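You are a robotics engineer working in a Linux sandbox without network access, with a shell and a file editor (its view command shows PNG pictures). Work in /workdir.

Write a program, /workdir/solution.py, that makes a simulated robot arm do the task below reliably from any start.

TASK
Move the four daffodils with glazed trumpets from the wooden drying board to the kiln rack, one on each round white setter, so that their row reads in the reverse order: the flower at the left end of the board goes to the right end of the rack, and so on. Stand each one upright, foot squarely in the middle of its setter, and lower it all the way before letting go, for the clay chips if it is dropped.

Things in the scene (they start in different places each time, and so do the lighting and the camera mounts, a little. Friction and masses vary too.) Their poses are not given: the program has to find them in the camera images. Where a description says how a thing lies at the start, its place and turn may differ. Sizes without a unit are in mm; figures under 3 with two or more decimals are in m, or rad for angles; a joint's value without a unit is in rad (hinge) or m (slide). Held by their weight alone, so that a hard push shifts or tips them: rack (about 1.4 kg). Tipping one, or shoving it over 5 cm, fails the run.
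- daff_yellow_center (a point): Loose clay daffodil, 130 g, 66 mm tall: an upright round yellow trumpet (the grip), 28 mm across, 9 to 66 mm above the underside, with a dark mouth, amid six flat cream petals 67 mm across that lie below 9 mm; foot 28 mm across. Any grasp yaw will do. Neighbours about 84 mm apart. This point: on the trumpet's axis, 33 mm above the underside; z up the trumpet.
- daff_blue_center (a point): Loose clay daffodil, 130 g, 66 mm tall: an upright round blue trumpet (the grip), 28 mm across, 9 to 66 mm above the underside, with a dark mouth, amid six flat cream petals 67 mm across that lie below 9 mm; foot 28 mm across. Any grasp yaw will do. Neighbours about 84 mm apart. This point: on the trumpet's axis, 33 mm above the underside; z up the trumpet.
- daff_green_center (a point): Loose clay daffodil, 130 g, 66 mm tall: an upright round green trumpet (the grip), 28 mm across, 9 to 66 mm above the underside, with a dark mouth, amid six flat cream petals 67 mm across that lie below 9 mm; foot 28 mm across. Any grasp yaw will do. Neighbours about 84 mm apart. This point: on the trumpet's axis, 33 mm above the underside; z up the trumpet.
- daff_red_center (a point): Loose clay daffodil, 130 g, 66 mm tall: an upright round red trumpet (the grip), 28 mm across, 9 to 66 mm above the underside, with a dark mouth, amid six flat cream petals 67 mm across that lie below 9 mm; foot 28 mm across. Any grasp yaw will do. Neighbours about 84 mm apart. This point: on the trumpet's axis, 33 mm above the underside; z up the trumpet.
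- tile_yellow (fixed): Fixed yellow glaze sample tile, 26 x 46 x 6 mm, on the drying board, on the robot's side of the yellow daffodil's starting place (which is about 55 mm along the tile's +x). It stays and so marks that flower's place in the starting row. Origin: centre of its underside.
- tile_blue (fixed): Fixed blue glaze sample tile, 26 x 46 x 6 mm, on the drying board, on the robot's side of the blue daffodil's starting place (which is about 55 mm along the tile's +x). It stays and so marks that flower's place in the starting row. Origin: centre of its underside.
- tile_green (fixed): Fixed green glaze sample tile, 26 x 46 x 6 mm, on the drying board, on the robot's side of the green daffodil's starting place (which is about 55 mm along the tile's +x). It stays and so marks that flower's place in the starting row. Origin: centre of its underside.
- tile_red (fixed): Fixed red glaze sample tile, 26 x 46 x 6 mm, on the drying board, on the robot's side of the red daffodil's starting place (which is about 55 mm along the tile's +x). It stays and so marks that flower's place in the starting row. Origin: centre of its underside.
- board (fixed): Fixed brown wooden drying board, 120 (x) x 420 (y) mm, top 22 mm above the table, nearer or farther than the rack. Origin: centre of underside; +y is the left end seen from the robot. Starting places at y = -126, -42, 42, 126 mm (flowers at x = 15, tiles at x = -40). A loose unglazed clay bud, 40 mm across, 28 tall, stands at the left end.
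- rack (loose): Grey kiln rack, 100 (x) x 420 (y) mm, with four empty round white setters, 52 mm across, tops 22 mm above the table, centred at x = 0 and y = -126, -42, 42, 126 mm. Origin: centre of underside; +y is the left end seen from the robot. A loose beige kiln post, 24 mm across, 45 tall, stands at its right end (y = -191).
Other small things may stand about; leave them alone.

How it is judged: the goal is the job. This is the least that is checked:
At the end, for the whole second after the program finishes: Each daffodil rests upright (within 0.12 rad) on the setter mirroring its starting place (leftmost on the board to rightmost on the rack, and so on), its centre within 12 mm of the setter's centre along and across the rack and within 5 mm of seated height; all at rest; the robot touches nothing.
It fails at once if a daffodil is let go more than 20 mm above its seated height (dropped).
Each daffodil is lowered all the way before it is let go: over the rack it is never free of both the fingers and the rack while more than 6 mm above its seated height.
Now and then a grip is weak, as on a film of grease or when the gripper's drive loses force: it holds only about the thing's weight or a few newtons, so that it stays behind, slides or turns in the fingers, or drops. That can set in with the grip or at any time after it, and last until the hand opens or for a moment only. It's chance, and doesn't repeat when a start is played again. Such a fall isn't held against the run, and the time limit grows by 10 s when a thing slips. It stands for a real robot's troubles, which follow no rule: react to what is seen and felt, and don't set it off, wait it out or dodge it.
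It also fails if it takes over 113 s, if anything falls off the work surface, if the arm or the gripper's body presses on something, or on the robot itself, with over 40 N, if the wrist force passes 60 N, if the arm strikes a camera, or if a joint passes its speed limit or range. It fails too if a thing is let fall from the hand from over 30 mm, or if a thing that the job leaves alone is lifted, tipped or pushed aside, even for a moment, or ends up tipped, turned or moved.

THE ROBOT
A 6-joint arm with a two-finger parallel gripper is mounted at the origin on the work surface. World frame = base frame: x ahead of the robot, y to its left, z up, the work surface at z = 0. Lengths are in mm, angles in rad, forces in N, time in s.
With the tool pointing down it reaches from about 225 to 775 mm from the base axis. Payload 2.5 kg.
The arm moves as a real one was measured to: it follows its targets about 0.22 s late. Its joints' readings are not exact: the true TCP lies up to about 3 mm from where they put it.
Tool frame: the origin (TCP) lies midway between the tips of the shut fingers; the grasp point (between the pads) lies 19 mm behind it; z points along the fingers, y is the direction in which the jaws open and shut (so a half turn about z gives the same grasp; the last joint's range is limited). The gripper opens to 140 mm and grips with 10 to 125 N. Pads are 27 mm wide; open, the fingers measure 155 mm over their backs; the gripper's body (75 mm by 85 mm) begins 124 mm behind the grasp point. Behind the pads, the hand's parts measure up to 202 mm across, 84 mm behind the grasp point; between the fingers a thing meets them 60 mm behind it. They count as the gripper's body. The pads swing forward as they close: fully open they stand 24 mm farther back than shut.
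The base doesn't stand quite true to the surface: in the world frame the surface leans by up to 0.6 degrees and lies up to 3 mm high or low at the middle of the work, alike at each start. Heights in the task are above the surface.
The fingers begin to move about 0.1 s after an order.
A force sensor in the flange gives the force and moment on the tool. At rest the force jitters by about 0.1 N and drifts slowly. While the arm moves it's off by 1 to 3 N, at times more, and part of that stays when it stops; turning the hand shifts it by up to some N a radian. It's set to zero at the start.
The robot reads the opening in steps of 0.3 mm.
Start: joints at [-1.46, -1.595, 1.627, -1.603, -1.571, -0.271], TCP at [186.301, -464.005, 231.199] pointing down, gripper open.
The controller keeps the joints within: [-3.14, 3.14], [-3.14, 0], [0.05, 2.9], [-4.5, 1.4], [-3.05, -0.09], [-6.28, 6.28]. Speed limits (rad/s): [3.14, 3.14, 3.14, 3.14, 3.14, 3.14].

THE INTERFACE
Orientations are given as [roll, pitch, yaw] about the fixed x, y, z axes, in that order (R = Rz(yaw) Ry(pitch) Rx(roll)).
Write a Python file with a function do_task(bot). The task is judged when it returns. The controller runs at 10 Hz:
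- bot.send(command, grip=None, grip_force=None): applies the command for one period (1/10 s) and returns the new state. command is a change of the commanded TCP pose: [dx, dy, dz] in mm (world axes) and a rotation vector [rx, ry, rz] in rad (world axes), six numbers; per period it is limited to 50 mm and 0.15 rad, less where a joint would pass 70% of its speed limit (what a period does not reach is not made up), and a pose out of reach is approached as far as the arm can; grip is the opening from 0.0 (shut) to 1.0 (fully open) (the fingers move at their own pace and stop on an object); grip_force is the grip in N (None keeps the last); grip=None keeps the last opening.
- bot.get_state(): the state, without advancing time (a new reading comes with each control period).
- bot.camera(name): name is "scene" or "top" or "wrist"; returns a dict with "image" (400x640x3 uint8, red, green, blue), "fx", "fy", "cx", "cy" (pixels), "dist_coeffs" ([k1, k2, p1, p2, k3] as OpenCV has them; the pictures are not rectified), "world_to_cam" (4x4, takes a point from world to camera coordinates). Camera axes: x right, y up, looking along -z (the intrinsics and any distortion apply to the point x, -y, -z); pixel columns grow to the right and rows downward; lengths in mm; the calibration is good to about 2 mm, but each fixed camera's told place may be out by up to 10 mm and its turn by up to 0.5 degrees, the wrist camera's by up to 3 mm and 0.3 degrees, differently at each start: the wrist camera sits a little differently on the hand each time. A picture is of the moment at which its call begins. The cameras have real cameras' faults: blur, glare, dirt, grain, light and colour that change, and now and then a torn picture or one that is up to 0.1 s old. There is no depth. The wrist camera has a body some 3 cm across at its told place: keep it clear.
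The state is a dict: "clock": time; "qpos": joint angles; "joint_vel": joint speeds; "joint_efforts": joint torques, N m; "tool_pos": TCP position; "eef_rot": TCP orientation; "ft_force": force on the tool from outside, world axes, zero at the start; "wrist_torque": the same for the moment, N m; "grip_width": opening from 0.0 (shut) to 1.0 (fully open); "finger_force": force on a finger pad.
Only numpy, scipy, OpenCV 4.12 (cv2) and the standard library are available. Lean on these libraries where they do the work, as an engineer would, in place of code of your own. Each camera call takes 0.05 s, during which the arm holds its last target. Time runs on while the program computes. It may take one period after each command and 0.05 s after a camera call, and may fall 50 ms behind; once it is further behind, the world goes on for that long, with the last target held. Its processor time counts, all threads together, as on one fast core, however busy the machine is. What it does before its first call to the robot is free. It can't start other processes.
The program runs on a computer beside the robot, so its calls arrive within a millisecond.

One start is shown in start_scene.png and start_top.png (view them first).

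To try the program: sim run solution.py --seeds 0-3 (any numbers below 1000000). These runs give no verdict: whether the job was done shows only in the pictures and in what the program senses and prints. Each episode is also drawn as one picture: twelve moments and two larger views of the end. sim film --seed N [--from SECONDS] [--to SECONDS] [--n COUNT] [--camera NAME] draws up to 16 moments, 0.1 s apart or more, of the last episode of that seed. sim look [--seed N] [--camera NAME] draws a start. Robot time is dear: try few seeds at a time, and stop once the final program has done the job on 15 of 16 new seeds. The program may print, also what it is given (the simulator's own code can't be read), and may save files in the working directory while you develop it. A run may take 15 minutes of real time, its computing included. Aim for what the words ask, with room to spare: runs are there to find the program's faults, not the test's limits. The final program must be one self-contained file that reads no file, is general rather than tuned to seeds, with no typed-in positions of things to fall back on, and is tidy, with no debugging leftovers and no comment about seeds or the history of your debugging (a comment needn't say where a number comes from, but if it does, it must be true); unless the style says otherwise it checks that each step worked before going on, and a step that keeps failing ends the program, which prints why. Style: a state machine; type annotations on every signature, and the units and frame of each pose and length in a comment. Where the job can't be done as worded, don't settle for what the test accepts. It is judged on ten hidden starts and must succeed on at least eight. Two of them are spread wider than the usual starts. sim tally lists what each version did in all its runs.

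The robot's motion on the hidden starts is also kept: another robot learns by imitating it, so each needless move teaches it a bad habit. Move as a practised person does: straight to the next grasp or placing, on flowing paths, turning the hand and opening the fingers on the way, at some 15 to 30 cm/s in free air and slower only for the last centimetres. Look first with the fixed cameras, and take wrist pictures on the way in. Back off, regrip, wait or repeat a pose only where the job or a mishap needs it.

View /workdir/start_scene.png

View /workdir/start_top.png

```bash
cd /workdir; ls -la; sim --help; sim run --help; sim look --help; sim film --help; python3 -c "import cv2,scipy,numpy;print(cv2.__version__,scipy.__version__,numpy.__version__)"; nproc
```

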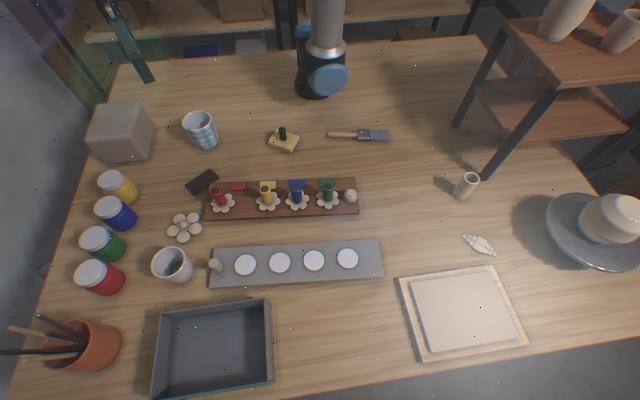

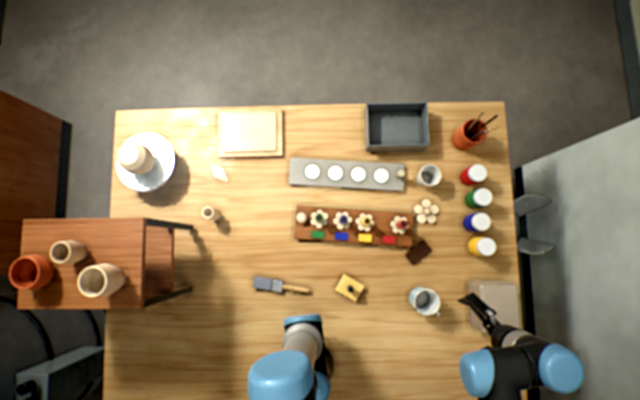

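```text
total 604
drwxr-xr-x  3 agent agent   4096 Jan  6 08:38 .
drwxr-xr-x 23 root  root    4096 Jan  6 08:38 ..
drwxr-xr-x  2 agent agent   4096 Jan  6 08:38 pics
-rw-r--r--  1 agent agent 259400 Jan  1  1970 start_scene.png
-rw-r--r--  1 agent agent 343772 Jan  1  1970 start_top.png
usage: sim [-h] {run,look,film,tally} ...

positional arguments:
  {run,look,film,tally}

options:
  -h, --help            show this help message and exit
usage: sim run [-h] [--seeds SEEDS] [--film] program

positional arguments:
  program

options:
  -h, --help     show this help message and exit
  --seeds SEEDS
  --film
usage: sim look [-h] [--seed SEED] [--camera CAMERA]

options:
  -h, --help       show this help message and exit
  --seed SEED
  --camera CAMERA
usage: sim film [-h] [--seed SEED] [--from START] [--to STOP] [--n N]
                [--camera CAMERA]

options:
  -h, --help       show this help message and exit
  --seed SEED
  --from START
  --to STOP
  --n N
  --camera CAMERA
4.12.0 1.16.1 2.3.5
4
```

```bash
cd /workdir; mkdir -p d; cat > probe.py <<'E'
import numpy as np, cv2, pickle, time, os
def do_task(bot):
    s=bot.get_state(); print(s)
    out={'s':s}
    for n in ('scene','top','wrist'):
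        out[n]=[bot.camera(n) for _ in range(3)]
        c=out[n][0]; print(n,{k:v for k,v in c.items() if k!='image'})
    k=len([f for f in os.listdir('d') if f.startswith('start')])
    pickle.dump(out,open(f'd/start{time.time_ns()}.pkl','wb'))
E
sim run probe.py --seeds 0-1; ls d pics; sim tally
```

```text
seed 0: ran (1.75 s)
  peaks (forces smoothed over 0.04 s; joint_speed as a share of its limit): {'wrist_N': 0.02, 'joint_speed': 0.0}
  printed:
    {'clock': 0.0, 'qpos': array([-1.460304, -1.5945  ,  1.6272  , -1.6035  , -1.5708  , -0.271308]), 'joint_vel': array([-1.33597337e-05, -2.79990974e-04, -1.16527831e-03,  1.79169100e-05,
           -1.26872932e-03,  1.04411792e-04]), 'joint_efforts': array([ 1.51673188e-02, -2.25776182e+01, -2.37037967e+01, -2.66281362e+00,
           -8.85080917e-03,  9.97225735e-03]), 'tool_pos': array([ 186.29957402, -464.00530555,  231.1988611 ]), 'eef_rot': array([ 3.14158813e+00, -2.55445470e-06, -1.18899600e+00]), 'ft_force': array([0., 0., 0.]), 'wrist_torque': array([-5.78733315e-05, -8.14296264e-04,  4.92576279e-04]), 'finger_force': 0.0, 'grip_width': 0.9997714285714285}
    scene {'fx': 290.55555555555554, 'fy': 290.55555555555554, 'cx': 319.77777777777777, 'cy': 199.77777777777777, 'dist_coeffs': array([0., 0., 0., 0., 0.]), 'world_to_cam': array([[ 1.79177833e-01,  9.83807756e-01,  4.19568396e-03,
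            -5.63385790e+01],
           [-8.66815928e-01,  1.55850499e-01,  4.73646248e-01,
             4.43526581e+02],
           [ 4.65322953e-01, -8.85037942e-02,  8.80705188e-01,
            -1.08971425e+03],
           [ 0.00000000e+00,  0.00000000e+00,  0.00000000e+00,
             1.00000000e+00]])}
    top {'fx': 333.42857142857144, 'fy': 333.42857142857144, 'cx': 322.35714285714283, 'cy': 208.07142857142858, 'dist_coeffs': array([-0.0317,  0.    ,  0.    ,  0.    ,  0.    ]), 'world_to_cam': array([[-1.01893130e-02, -9.99937519e-01,  4.59733657e-03,
            -4.95530538e+01],
           [ 9.93027614e-01, -9.57871671e-03,  1.17492154e-01,
            -5.59035384e+02],
           [-1.17440777e-01,  5.76244651e-03,  9.93063169e-01,
            -1.14198721e+03],
           [ 0.00000000e+00,  0.00000000e+00,  0.00000000e+00,
             1.00000000e+00]])}
    wrist {'fx': 388.57, 'fy': 388.52, 'cx': 314.81, 'cy': 204.15, 'dist_coeffs': array([-0.04981,  0.05189, -0.00034,  0.00079, -0.01515]), 'world_to_cam': array([[-9.27735833e-01, -3.73235838e-01,  1.11050638e-03,
             1.19727790e+01],
           [ 3.64470999e-01, -9.06582511e-01, -2.12765225e-01,
            -4.59457402e+02],
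           [ 8.04183727e-02, -1.96985176e-01,  9.77102720e-01,
            -5.64959852e+02],
           [ 0.00000000e+00,  0.00000000e+00,  0.00000000e+00,
             1.00000000e+00]])}
seed 1: ran (1.75 s)
  peaks (forces smoothed over 0.04 s; joint_speed as a share of its limit): {'wrist_N': 0.02, 'joint_speed': 0.0}
  printed:
    {'clock': 0.0, 'qpos': array([-1.460304, -1.5945  ,  1.6272  , -1.6035  , -1.5708  , -0.271296]), 'joint_vel': array([-0.00066715,  0.00018088, -0.00102584,  0.00037205,  0.00055055,
            0.00092934]), 'joint_efforts': array([ 2.05586466e-02, -2.26102195e+01, -2.36914918e+01, -2.65912148e+00,
            1.86221974e-02,  2.31795359e-02]), 'tool_pos': array([ 186.29957402, -464.00530555,  231.1988611 ]), 'eef_rot': array([ 3.14158813e+00, -2.55450898e-06, -1.18900800e+00]), 'ft_force': array([0., 0., 0.]), 'wrist_torque': array([0.00943816, 0.00629174, 0.0035564 ]), 'finger_force': 0.0, 'grip_width': 0.9997714285714285}
    scene {'fx': 290.55555555555554, 'fy': 290.55555555555554, 'cx': 319.77777777777777, 'cy': 199.77777777777777, 'dist_coeffs': array([0., 0., 0., 0., 0.]), 'world_to_cam': array([[ 2.53586884e-01,  9.67294084e-01,  5.98721093e-03,
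            -1.07811667e+02],
           [-8.39156043e-01,  2.16906881e-01,  4.98767020e-01,
             4.35810356e+02],
           [ 4.81155720e-01, -1.31504978e-01,  8.66715417e-01,
            -1.06663625e+03],
           [ 0.00000000e+00,  0.00000000e+00,  0.00000000e+00,
             1.00000000e+00]])}
    top {'fx': 333.42857142857144, 'fy': 333.42857142857144, 'cx': 322.35714285714283, 'cy': 208.07142857142858, 'dist_coeffs': array([-0.0317,  0.    ,  0.    ,  0.    ,  0.    ]), 'world_to_cam': array([[-1.98927556e-02, -9.99797753e-01, -2.95499259e-03,
            -2.46651353e+01],
           [ 9.91700383e-01, -2.01069697e-02,  1.26988427e-01,
            -5.50074984e+02],
           [-1.27022159e-01, -4.04317550e-04,  9.91899797e-01,
            -1.15734947e+03],
           [ 0.00000000e+00,  0.00000000e+00,  0.00000000e+00,
             1.00000000e+00]])}
    wrist {'fx': 388.57, 'fy': 388.52, 'cx': 314.81, 'cy': 204.15, 'dist_coeffs': array([-0.04981,  0.05189, -0.00034,  0.00079, -0.01515]), 'world_to_cam': array([[-9.27735833e-01, -3.73235838e-01,  1.11050638e-03,
             1.19750724e+01],
           [ 3.64470999e-01, -9.06582511e-01, -2.12765225e-01,
            -4.59458211e+02],
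           [ 8.04183727e-02, -1.96985176e-01,  9.77102720e-01,
            -5.64957649e+02],
           [ 0.00000000e+00,  0.00000000e+00,  0.00000000e+00,
             1.00000000e+00]])}
2 run
d:
start1799224897403095935.pkl
start1799224897582385822.pkl

pics:
version 1, probe.py: 2 runs, on seeds 0-1; peak wrist force 0 N, highest fall 0 mm, largest shift of a thing to be left alone 0 mm
The program as it stands hasn't run.
```

```bash
cd /workdir; for s in 0 1 2 3 4 5 6 7 8 9 10 11; do sim look --seed $s --camera top; done; sim look --seed 0 --camera wrist; sim look --seed 2; ls pics
```

```text
picture: /workdir/pics/look_1.png
picture: /workdir/pics/look_2.png
picture: /workdir/pics/look_3.png
picture: /workdir/pics/look_4.png
picture: /workdir/pics/look_5.png
picture: /workdir/pics/look_6.png
picture: /workdir/pics/look_7.png
picture: /workdir/pics/look_8.png
picture: /workdir/pics/look_9.png
picture: /workdir/pics/look_10.png
picture: /workdir/pics/look_11.png
picture: /workdir/pics/look_12.png
picture: /workdir/pics/look_13.png
picture: /workdir/pics/look_14.png
look_1.png
look_10.png
look_11.png
look_12.png
look_13.png
look_14.png
look_2.png
look_3.png
look_4.png
look_5.png
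look_6.png
look_7.png
look_8.png
look_9.png
```

```bash
cd /workdir; python3 -c "
import cv2,numpy as np
I=[cv2.imread(f'pics/look_{i}.png') for i in range(1,13)];print(I[0].shape)
cv2.imwrite('m.png',np.vstack([np.hstack([cv2.resize(i[60:340,140:560],None,fx=1.5,fy=1.5) for i in I[r*3:r*3+3]]) for r in range(4)]))"
```

View /workdir/m.png

View /workdir/pics/look_13.png

```text
(400, 640, 3)
```

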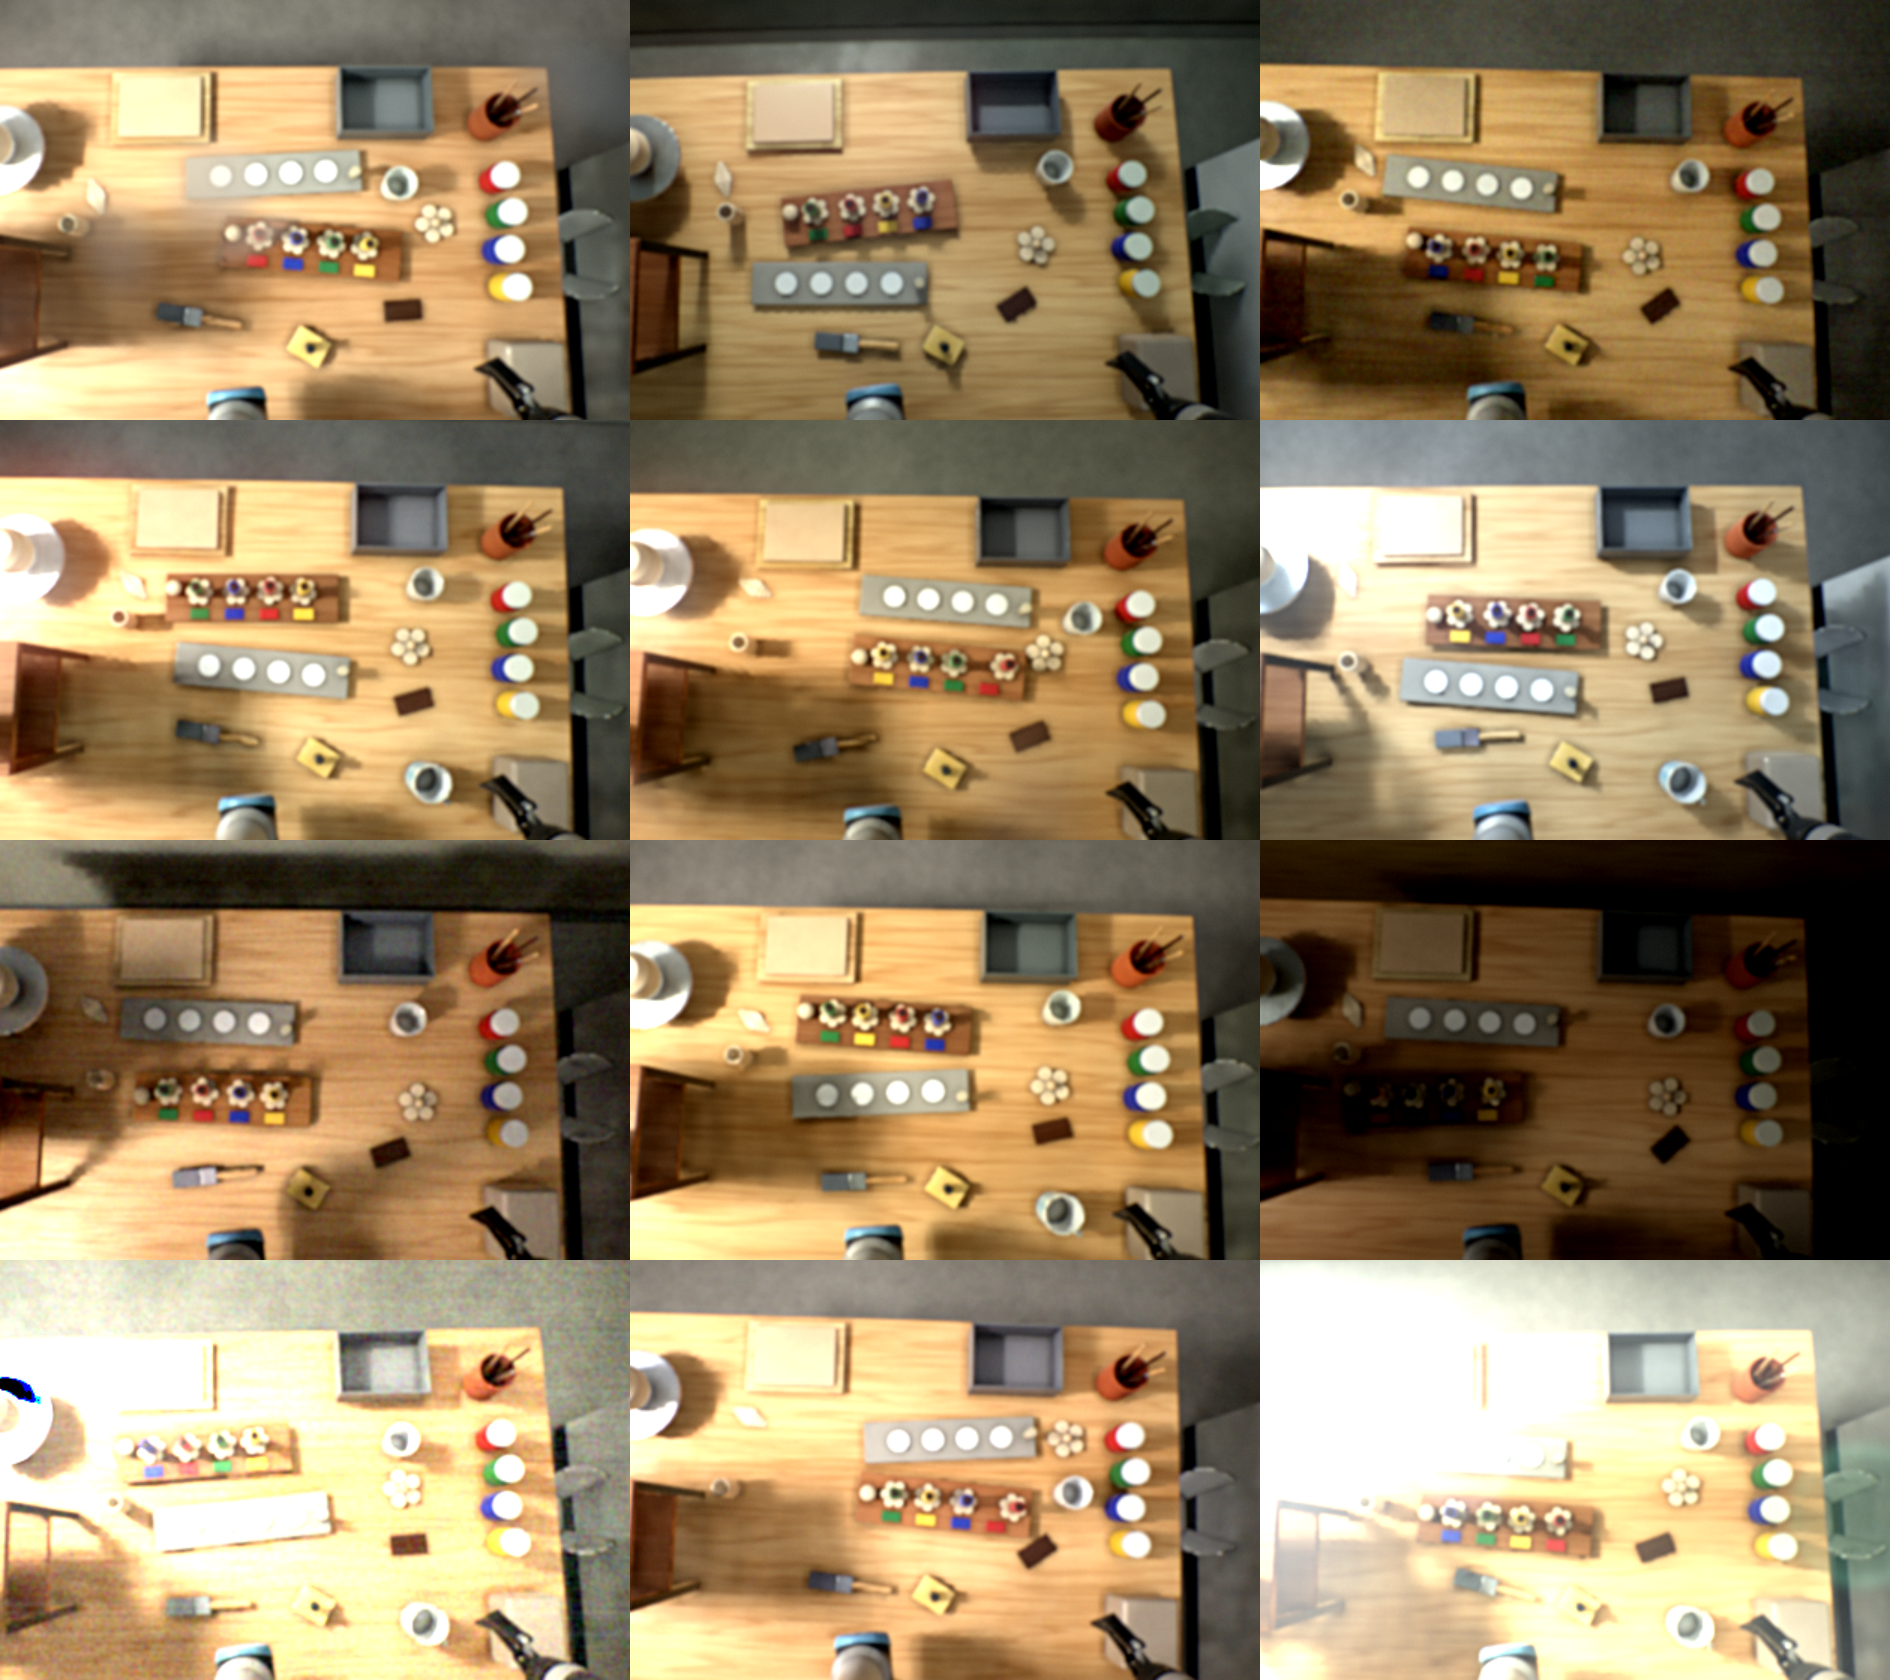

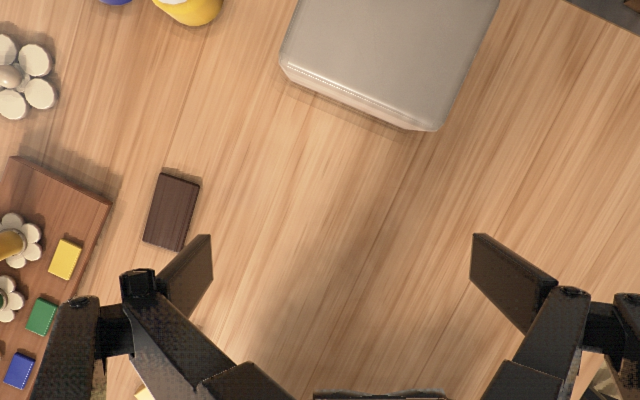

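```bash
cd /workdir; for s in 0 1 2 3 4 5 6 7 8 9 10 11; do sim look --seed $s --camera scene; done >/dev/null; for s in 8 9 11 6; do sim look --seed $s --camera wrist; done;  python3 -c "
import cv2,numpy as np
I=[cv2.imread(f'pics/look_{i}.png') for i in range(15,27)];print(I[0].shape)
cv2.imwrite('m.png',np.vstack([np.hstack([cv2.resize(i[90:370,100:520],None,fx=1.5,fy=1.5) for i in I[r*3:r*3+3]]) for r in range(4)]))
I=[cv2.imread(f'pics/look_{i}.png') for i in range(27,31)]
cv2.imwrite('m2.png',np.vstack([np.hstack(I[:2]),np.hstack(I[2:])]))"
```

View /workdir/m.png

View /workdir/m2.png

```text
picture: /workdir/pics/look_27.png
picture: /workdir/pics/look_28.png
picture: /workdir/pics/look_29.png
picture: /workdir/pics/look_30.png
(400, 640, 3)
```

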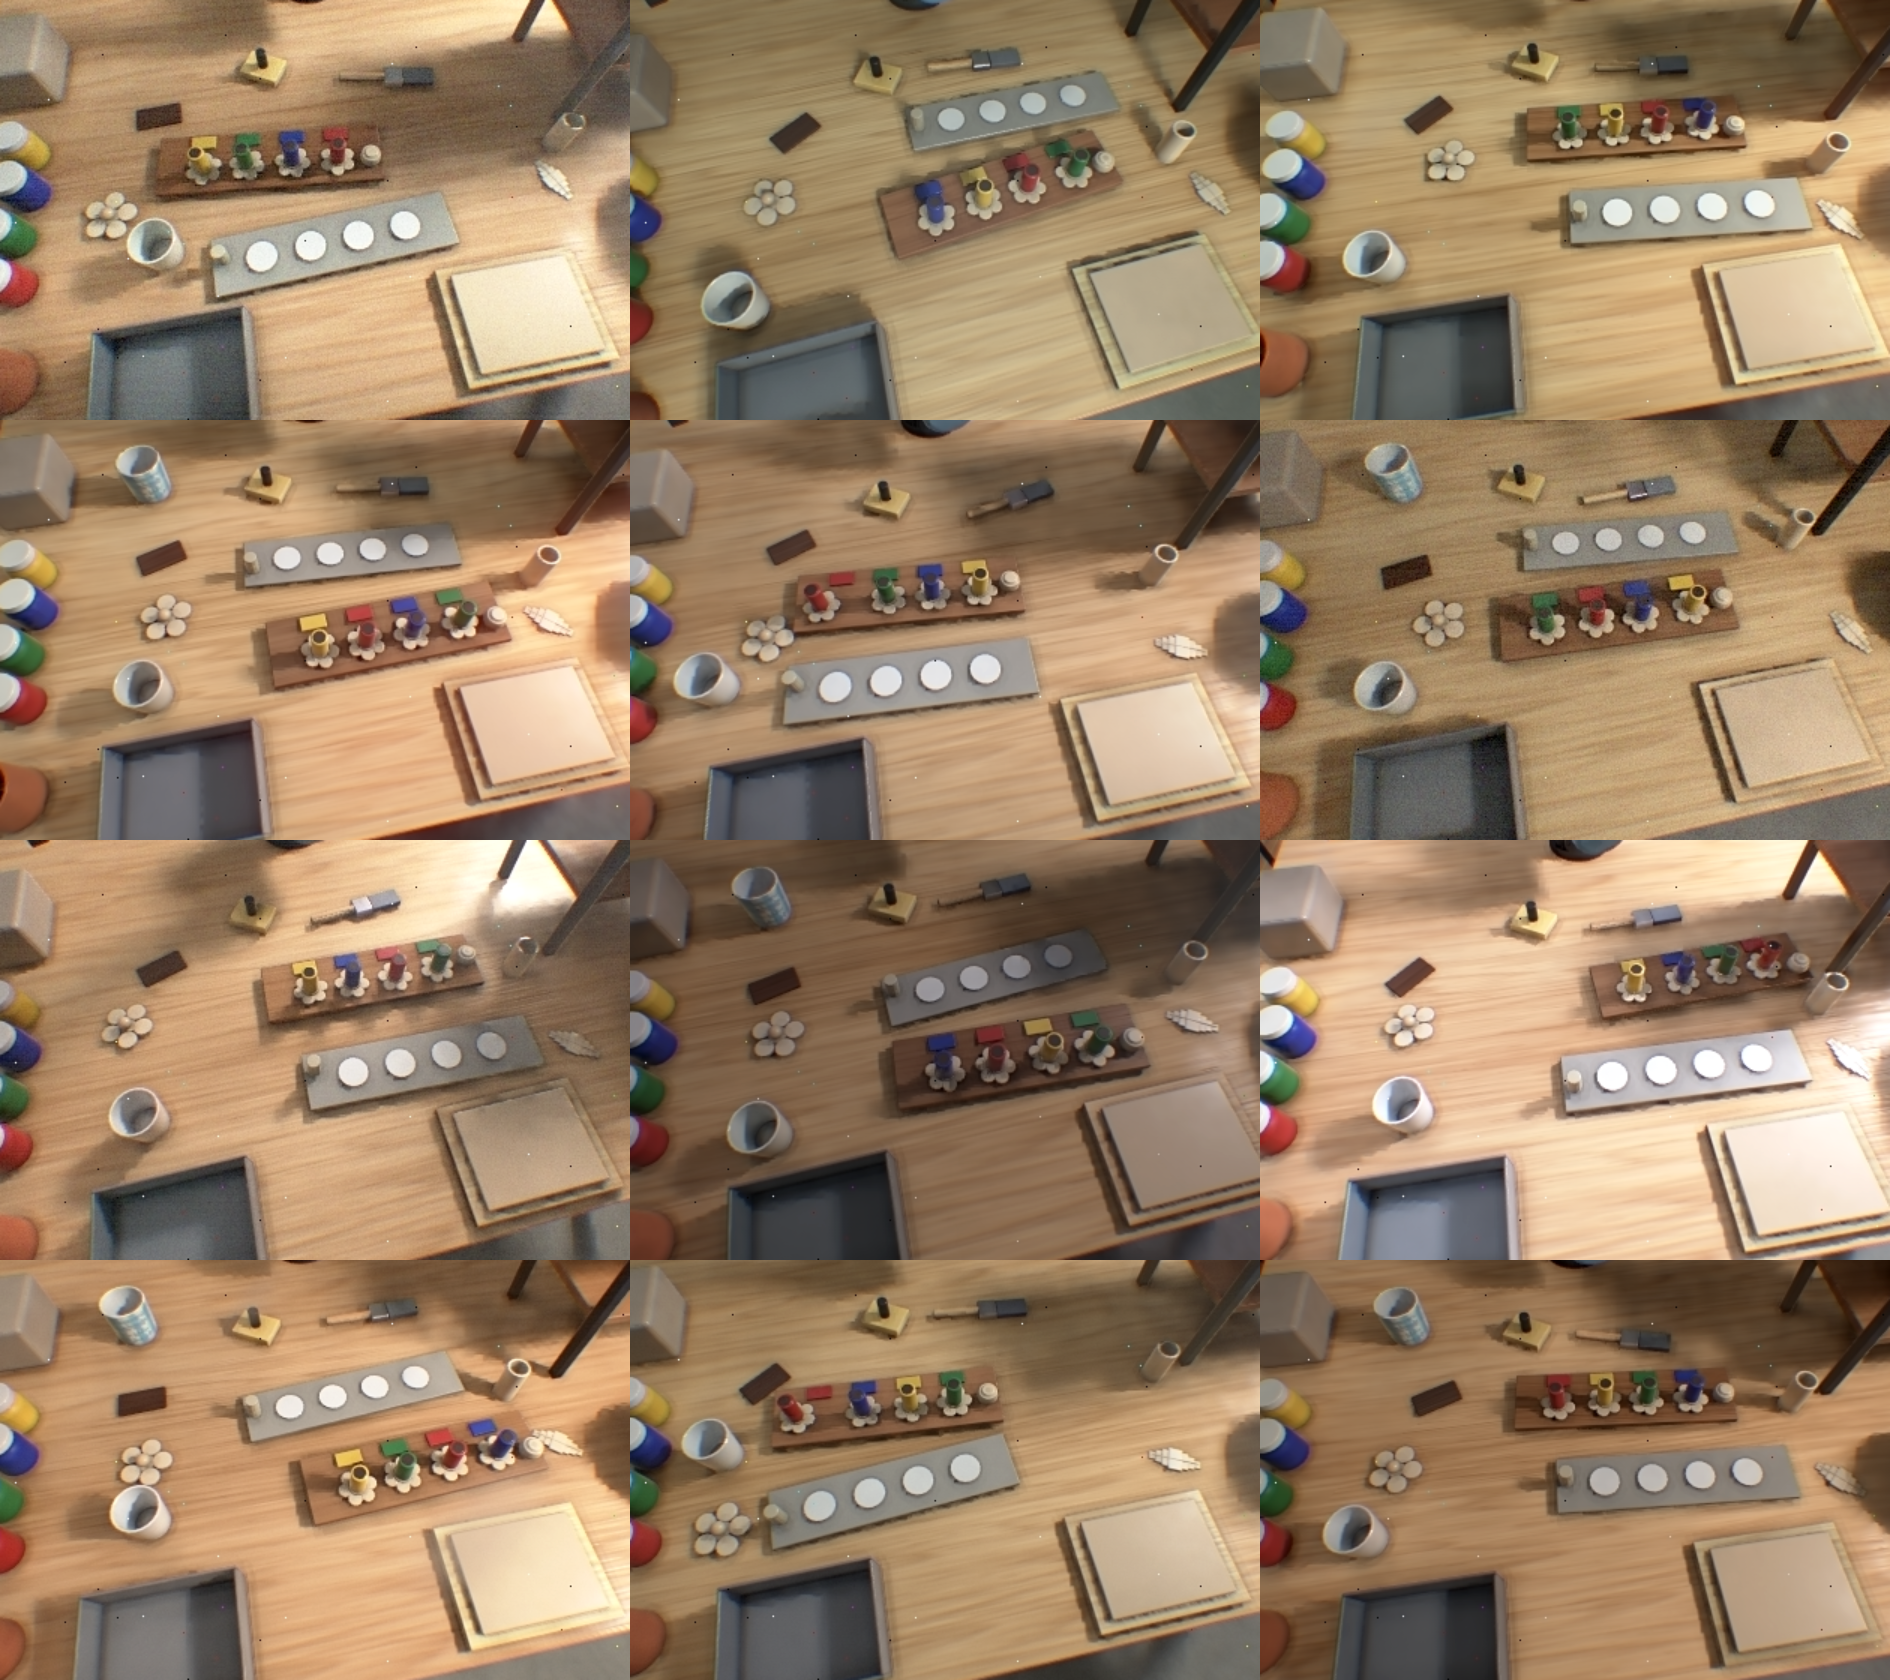

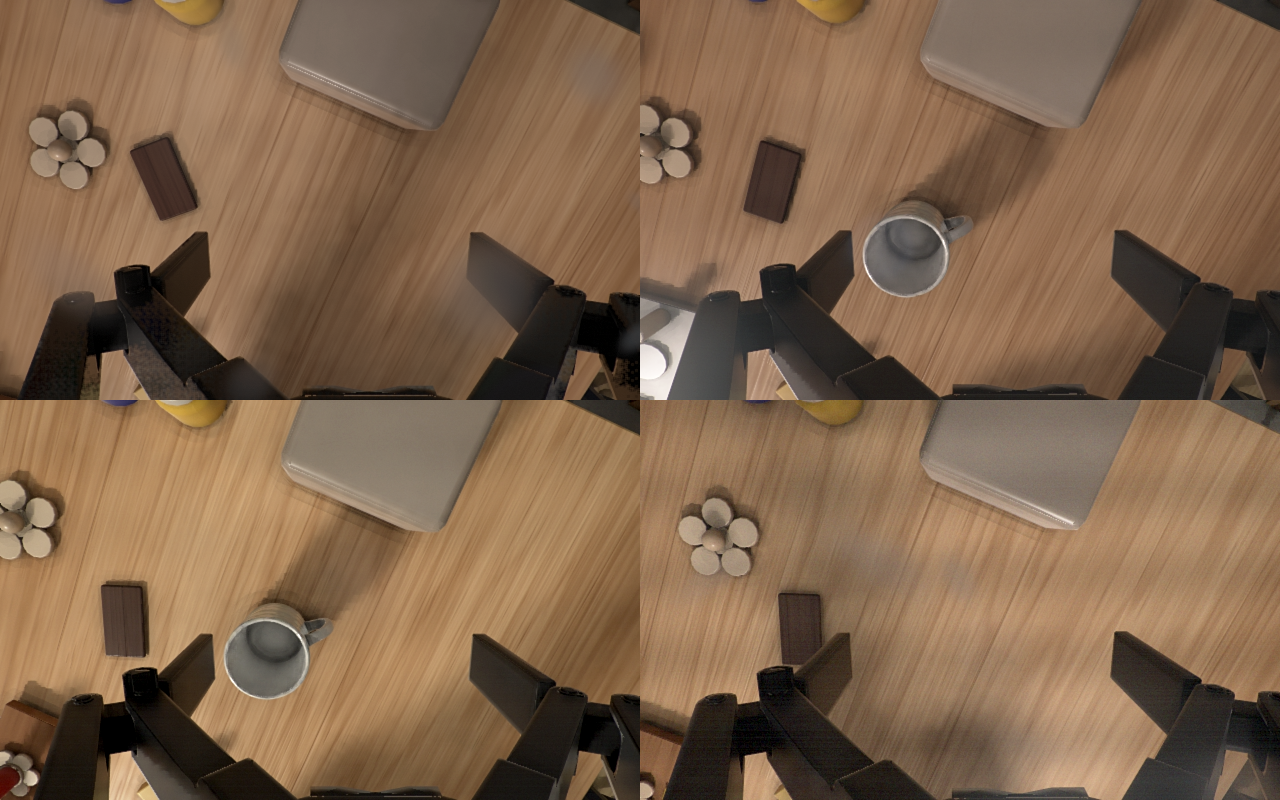

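```bash
cd /workdir; cat > probe.py <<'E'
import pickle, time
def do_task(bot):
    out={'s':bot.get_state()}
    for n in ('scene','top'):
        out[n]=[bot.camera(n) for _ in range(2)]
    pickle.dump(out,open(f'd/start{time.time_ns()}.pkl','wb'))
E
sim run probe.py --seeds 2-11 | grep -c ran
cat > v.py <<'E'
import pickle,glob,cv2,numpy as np
def proj(c,P):
    q=P@c['world_to_cam'][:3,:3].T+c['world_to_cam'][:3,3]
    x=q[...,0]/-q[...,2];y=q[...,1]/q[...,2];k=c['dist_coeffs'];r=x*x+y*y;f=1+k[0]*r+k[1]*r*r
    return np.stack([x*f*c['fx']+c['cx'],y*f*c['fy']+c['cy']],-1).astype('f4')
X,Y=np.meshgrid(np.arange(800,200,-2.),np.arange(450,-450,-2.),indexing='ij')
P=np.stack([X,Y,X*0+22],-1)
T=[]
for f in sorted(glob.glob('d/start*')):
    d=pickle.load(open(f,'rb'))
    for n in('scene','top'):
        c=d[n][0];T.append(cv2.remap(c['image'],proj(c,P),None,1)[...,::-1])
    print([np.linalg.inv(d[n][0]['world_to_cam'])[:3,3].round() for n in('scene','top')])
cv2.imwrite('m.png',np.vstack([np.hstack(T[i:i+4]) for i in range(0,24,4)]))
E
python3 v.py
```

View /workdir/m.png

```text
10
[array([ 906., -131.,  708.]), array([ 398.,  -36., 1218.])]
[array([ 902., -110.,  750.]), array([ 421.,  -48., 1200.])]
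[array([ 920., -115.,  733.]), array([ 425.,  -38., 1228.])]
[array([ 910., -120.,  734.]), array([ 410.,  -26., 1208.])]
[array([ 920., -101.,  732.]), array([ 413.,  -21., 1228.])]
[array([917., -91., 736.]), array([ 400.,  -50., 1219.])]
[array([ 904., -113.,  742.]), array([ 435.,  -51., 1214.])]
[array([ 907., -101.,  721.]), array([ 413.,  -36., 1224.])]
[array([ 937., -109.,  708.]), array([ 432.,  -31., 1217.])]
[array([ 895., -124.,  708.]), array([ 394.,  -48., 1203.])]
[array([896., -93., 732.]), array([ 405.,  -46., 1230.])]
[array([ 905., -102.,  733.]), array([ 437.,  -50., 1229.])]
```

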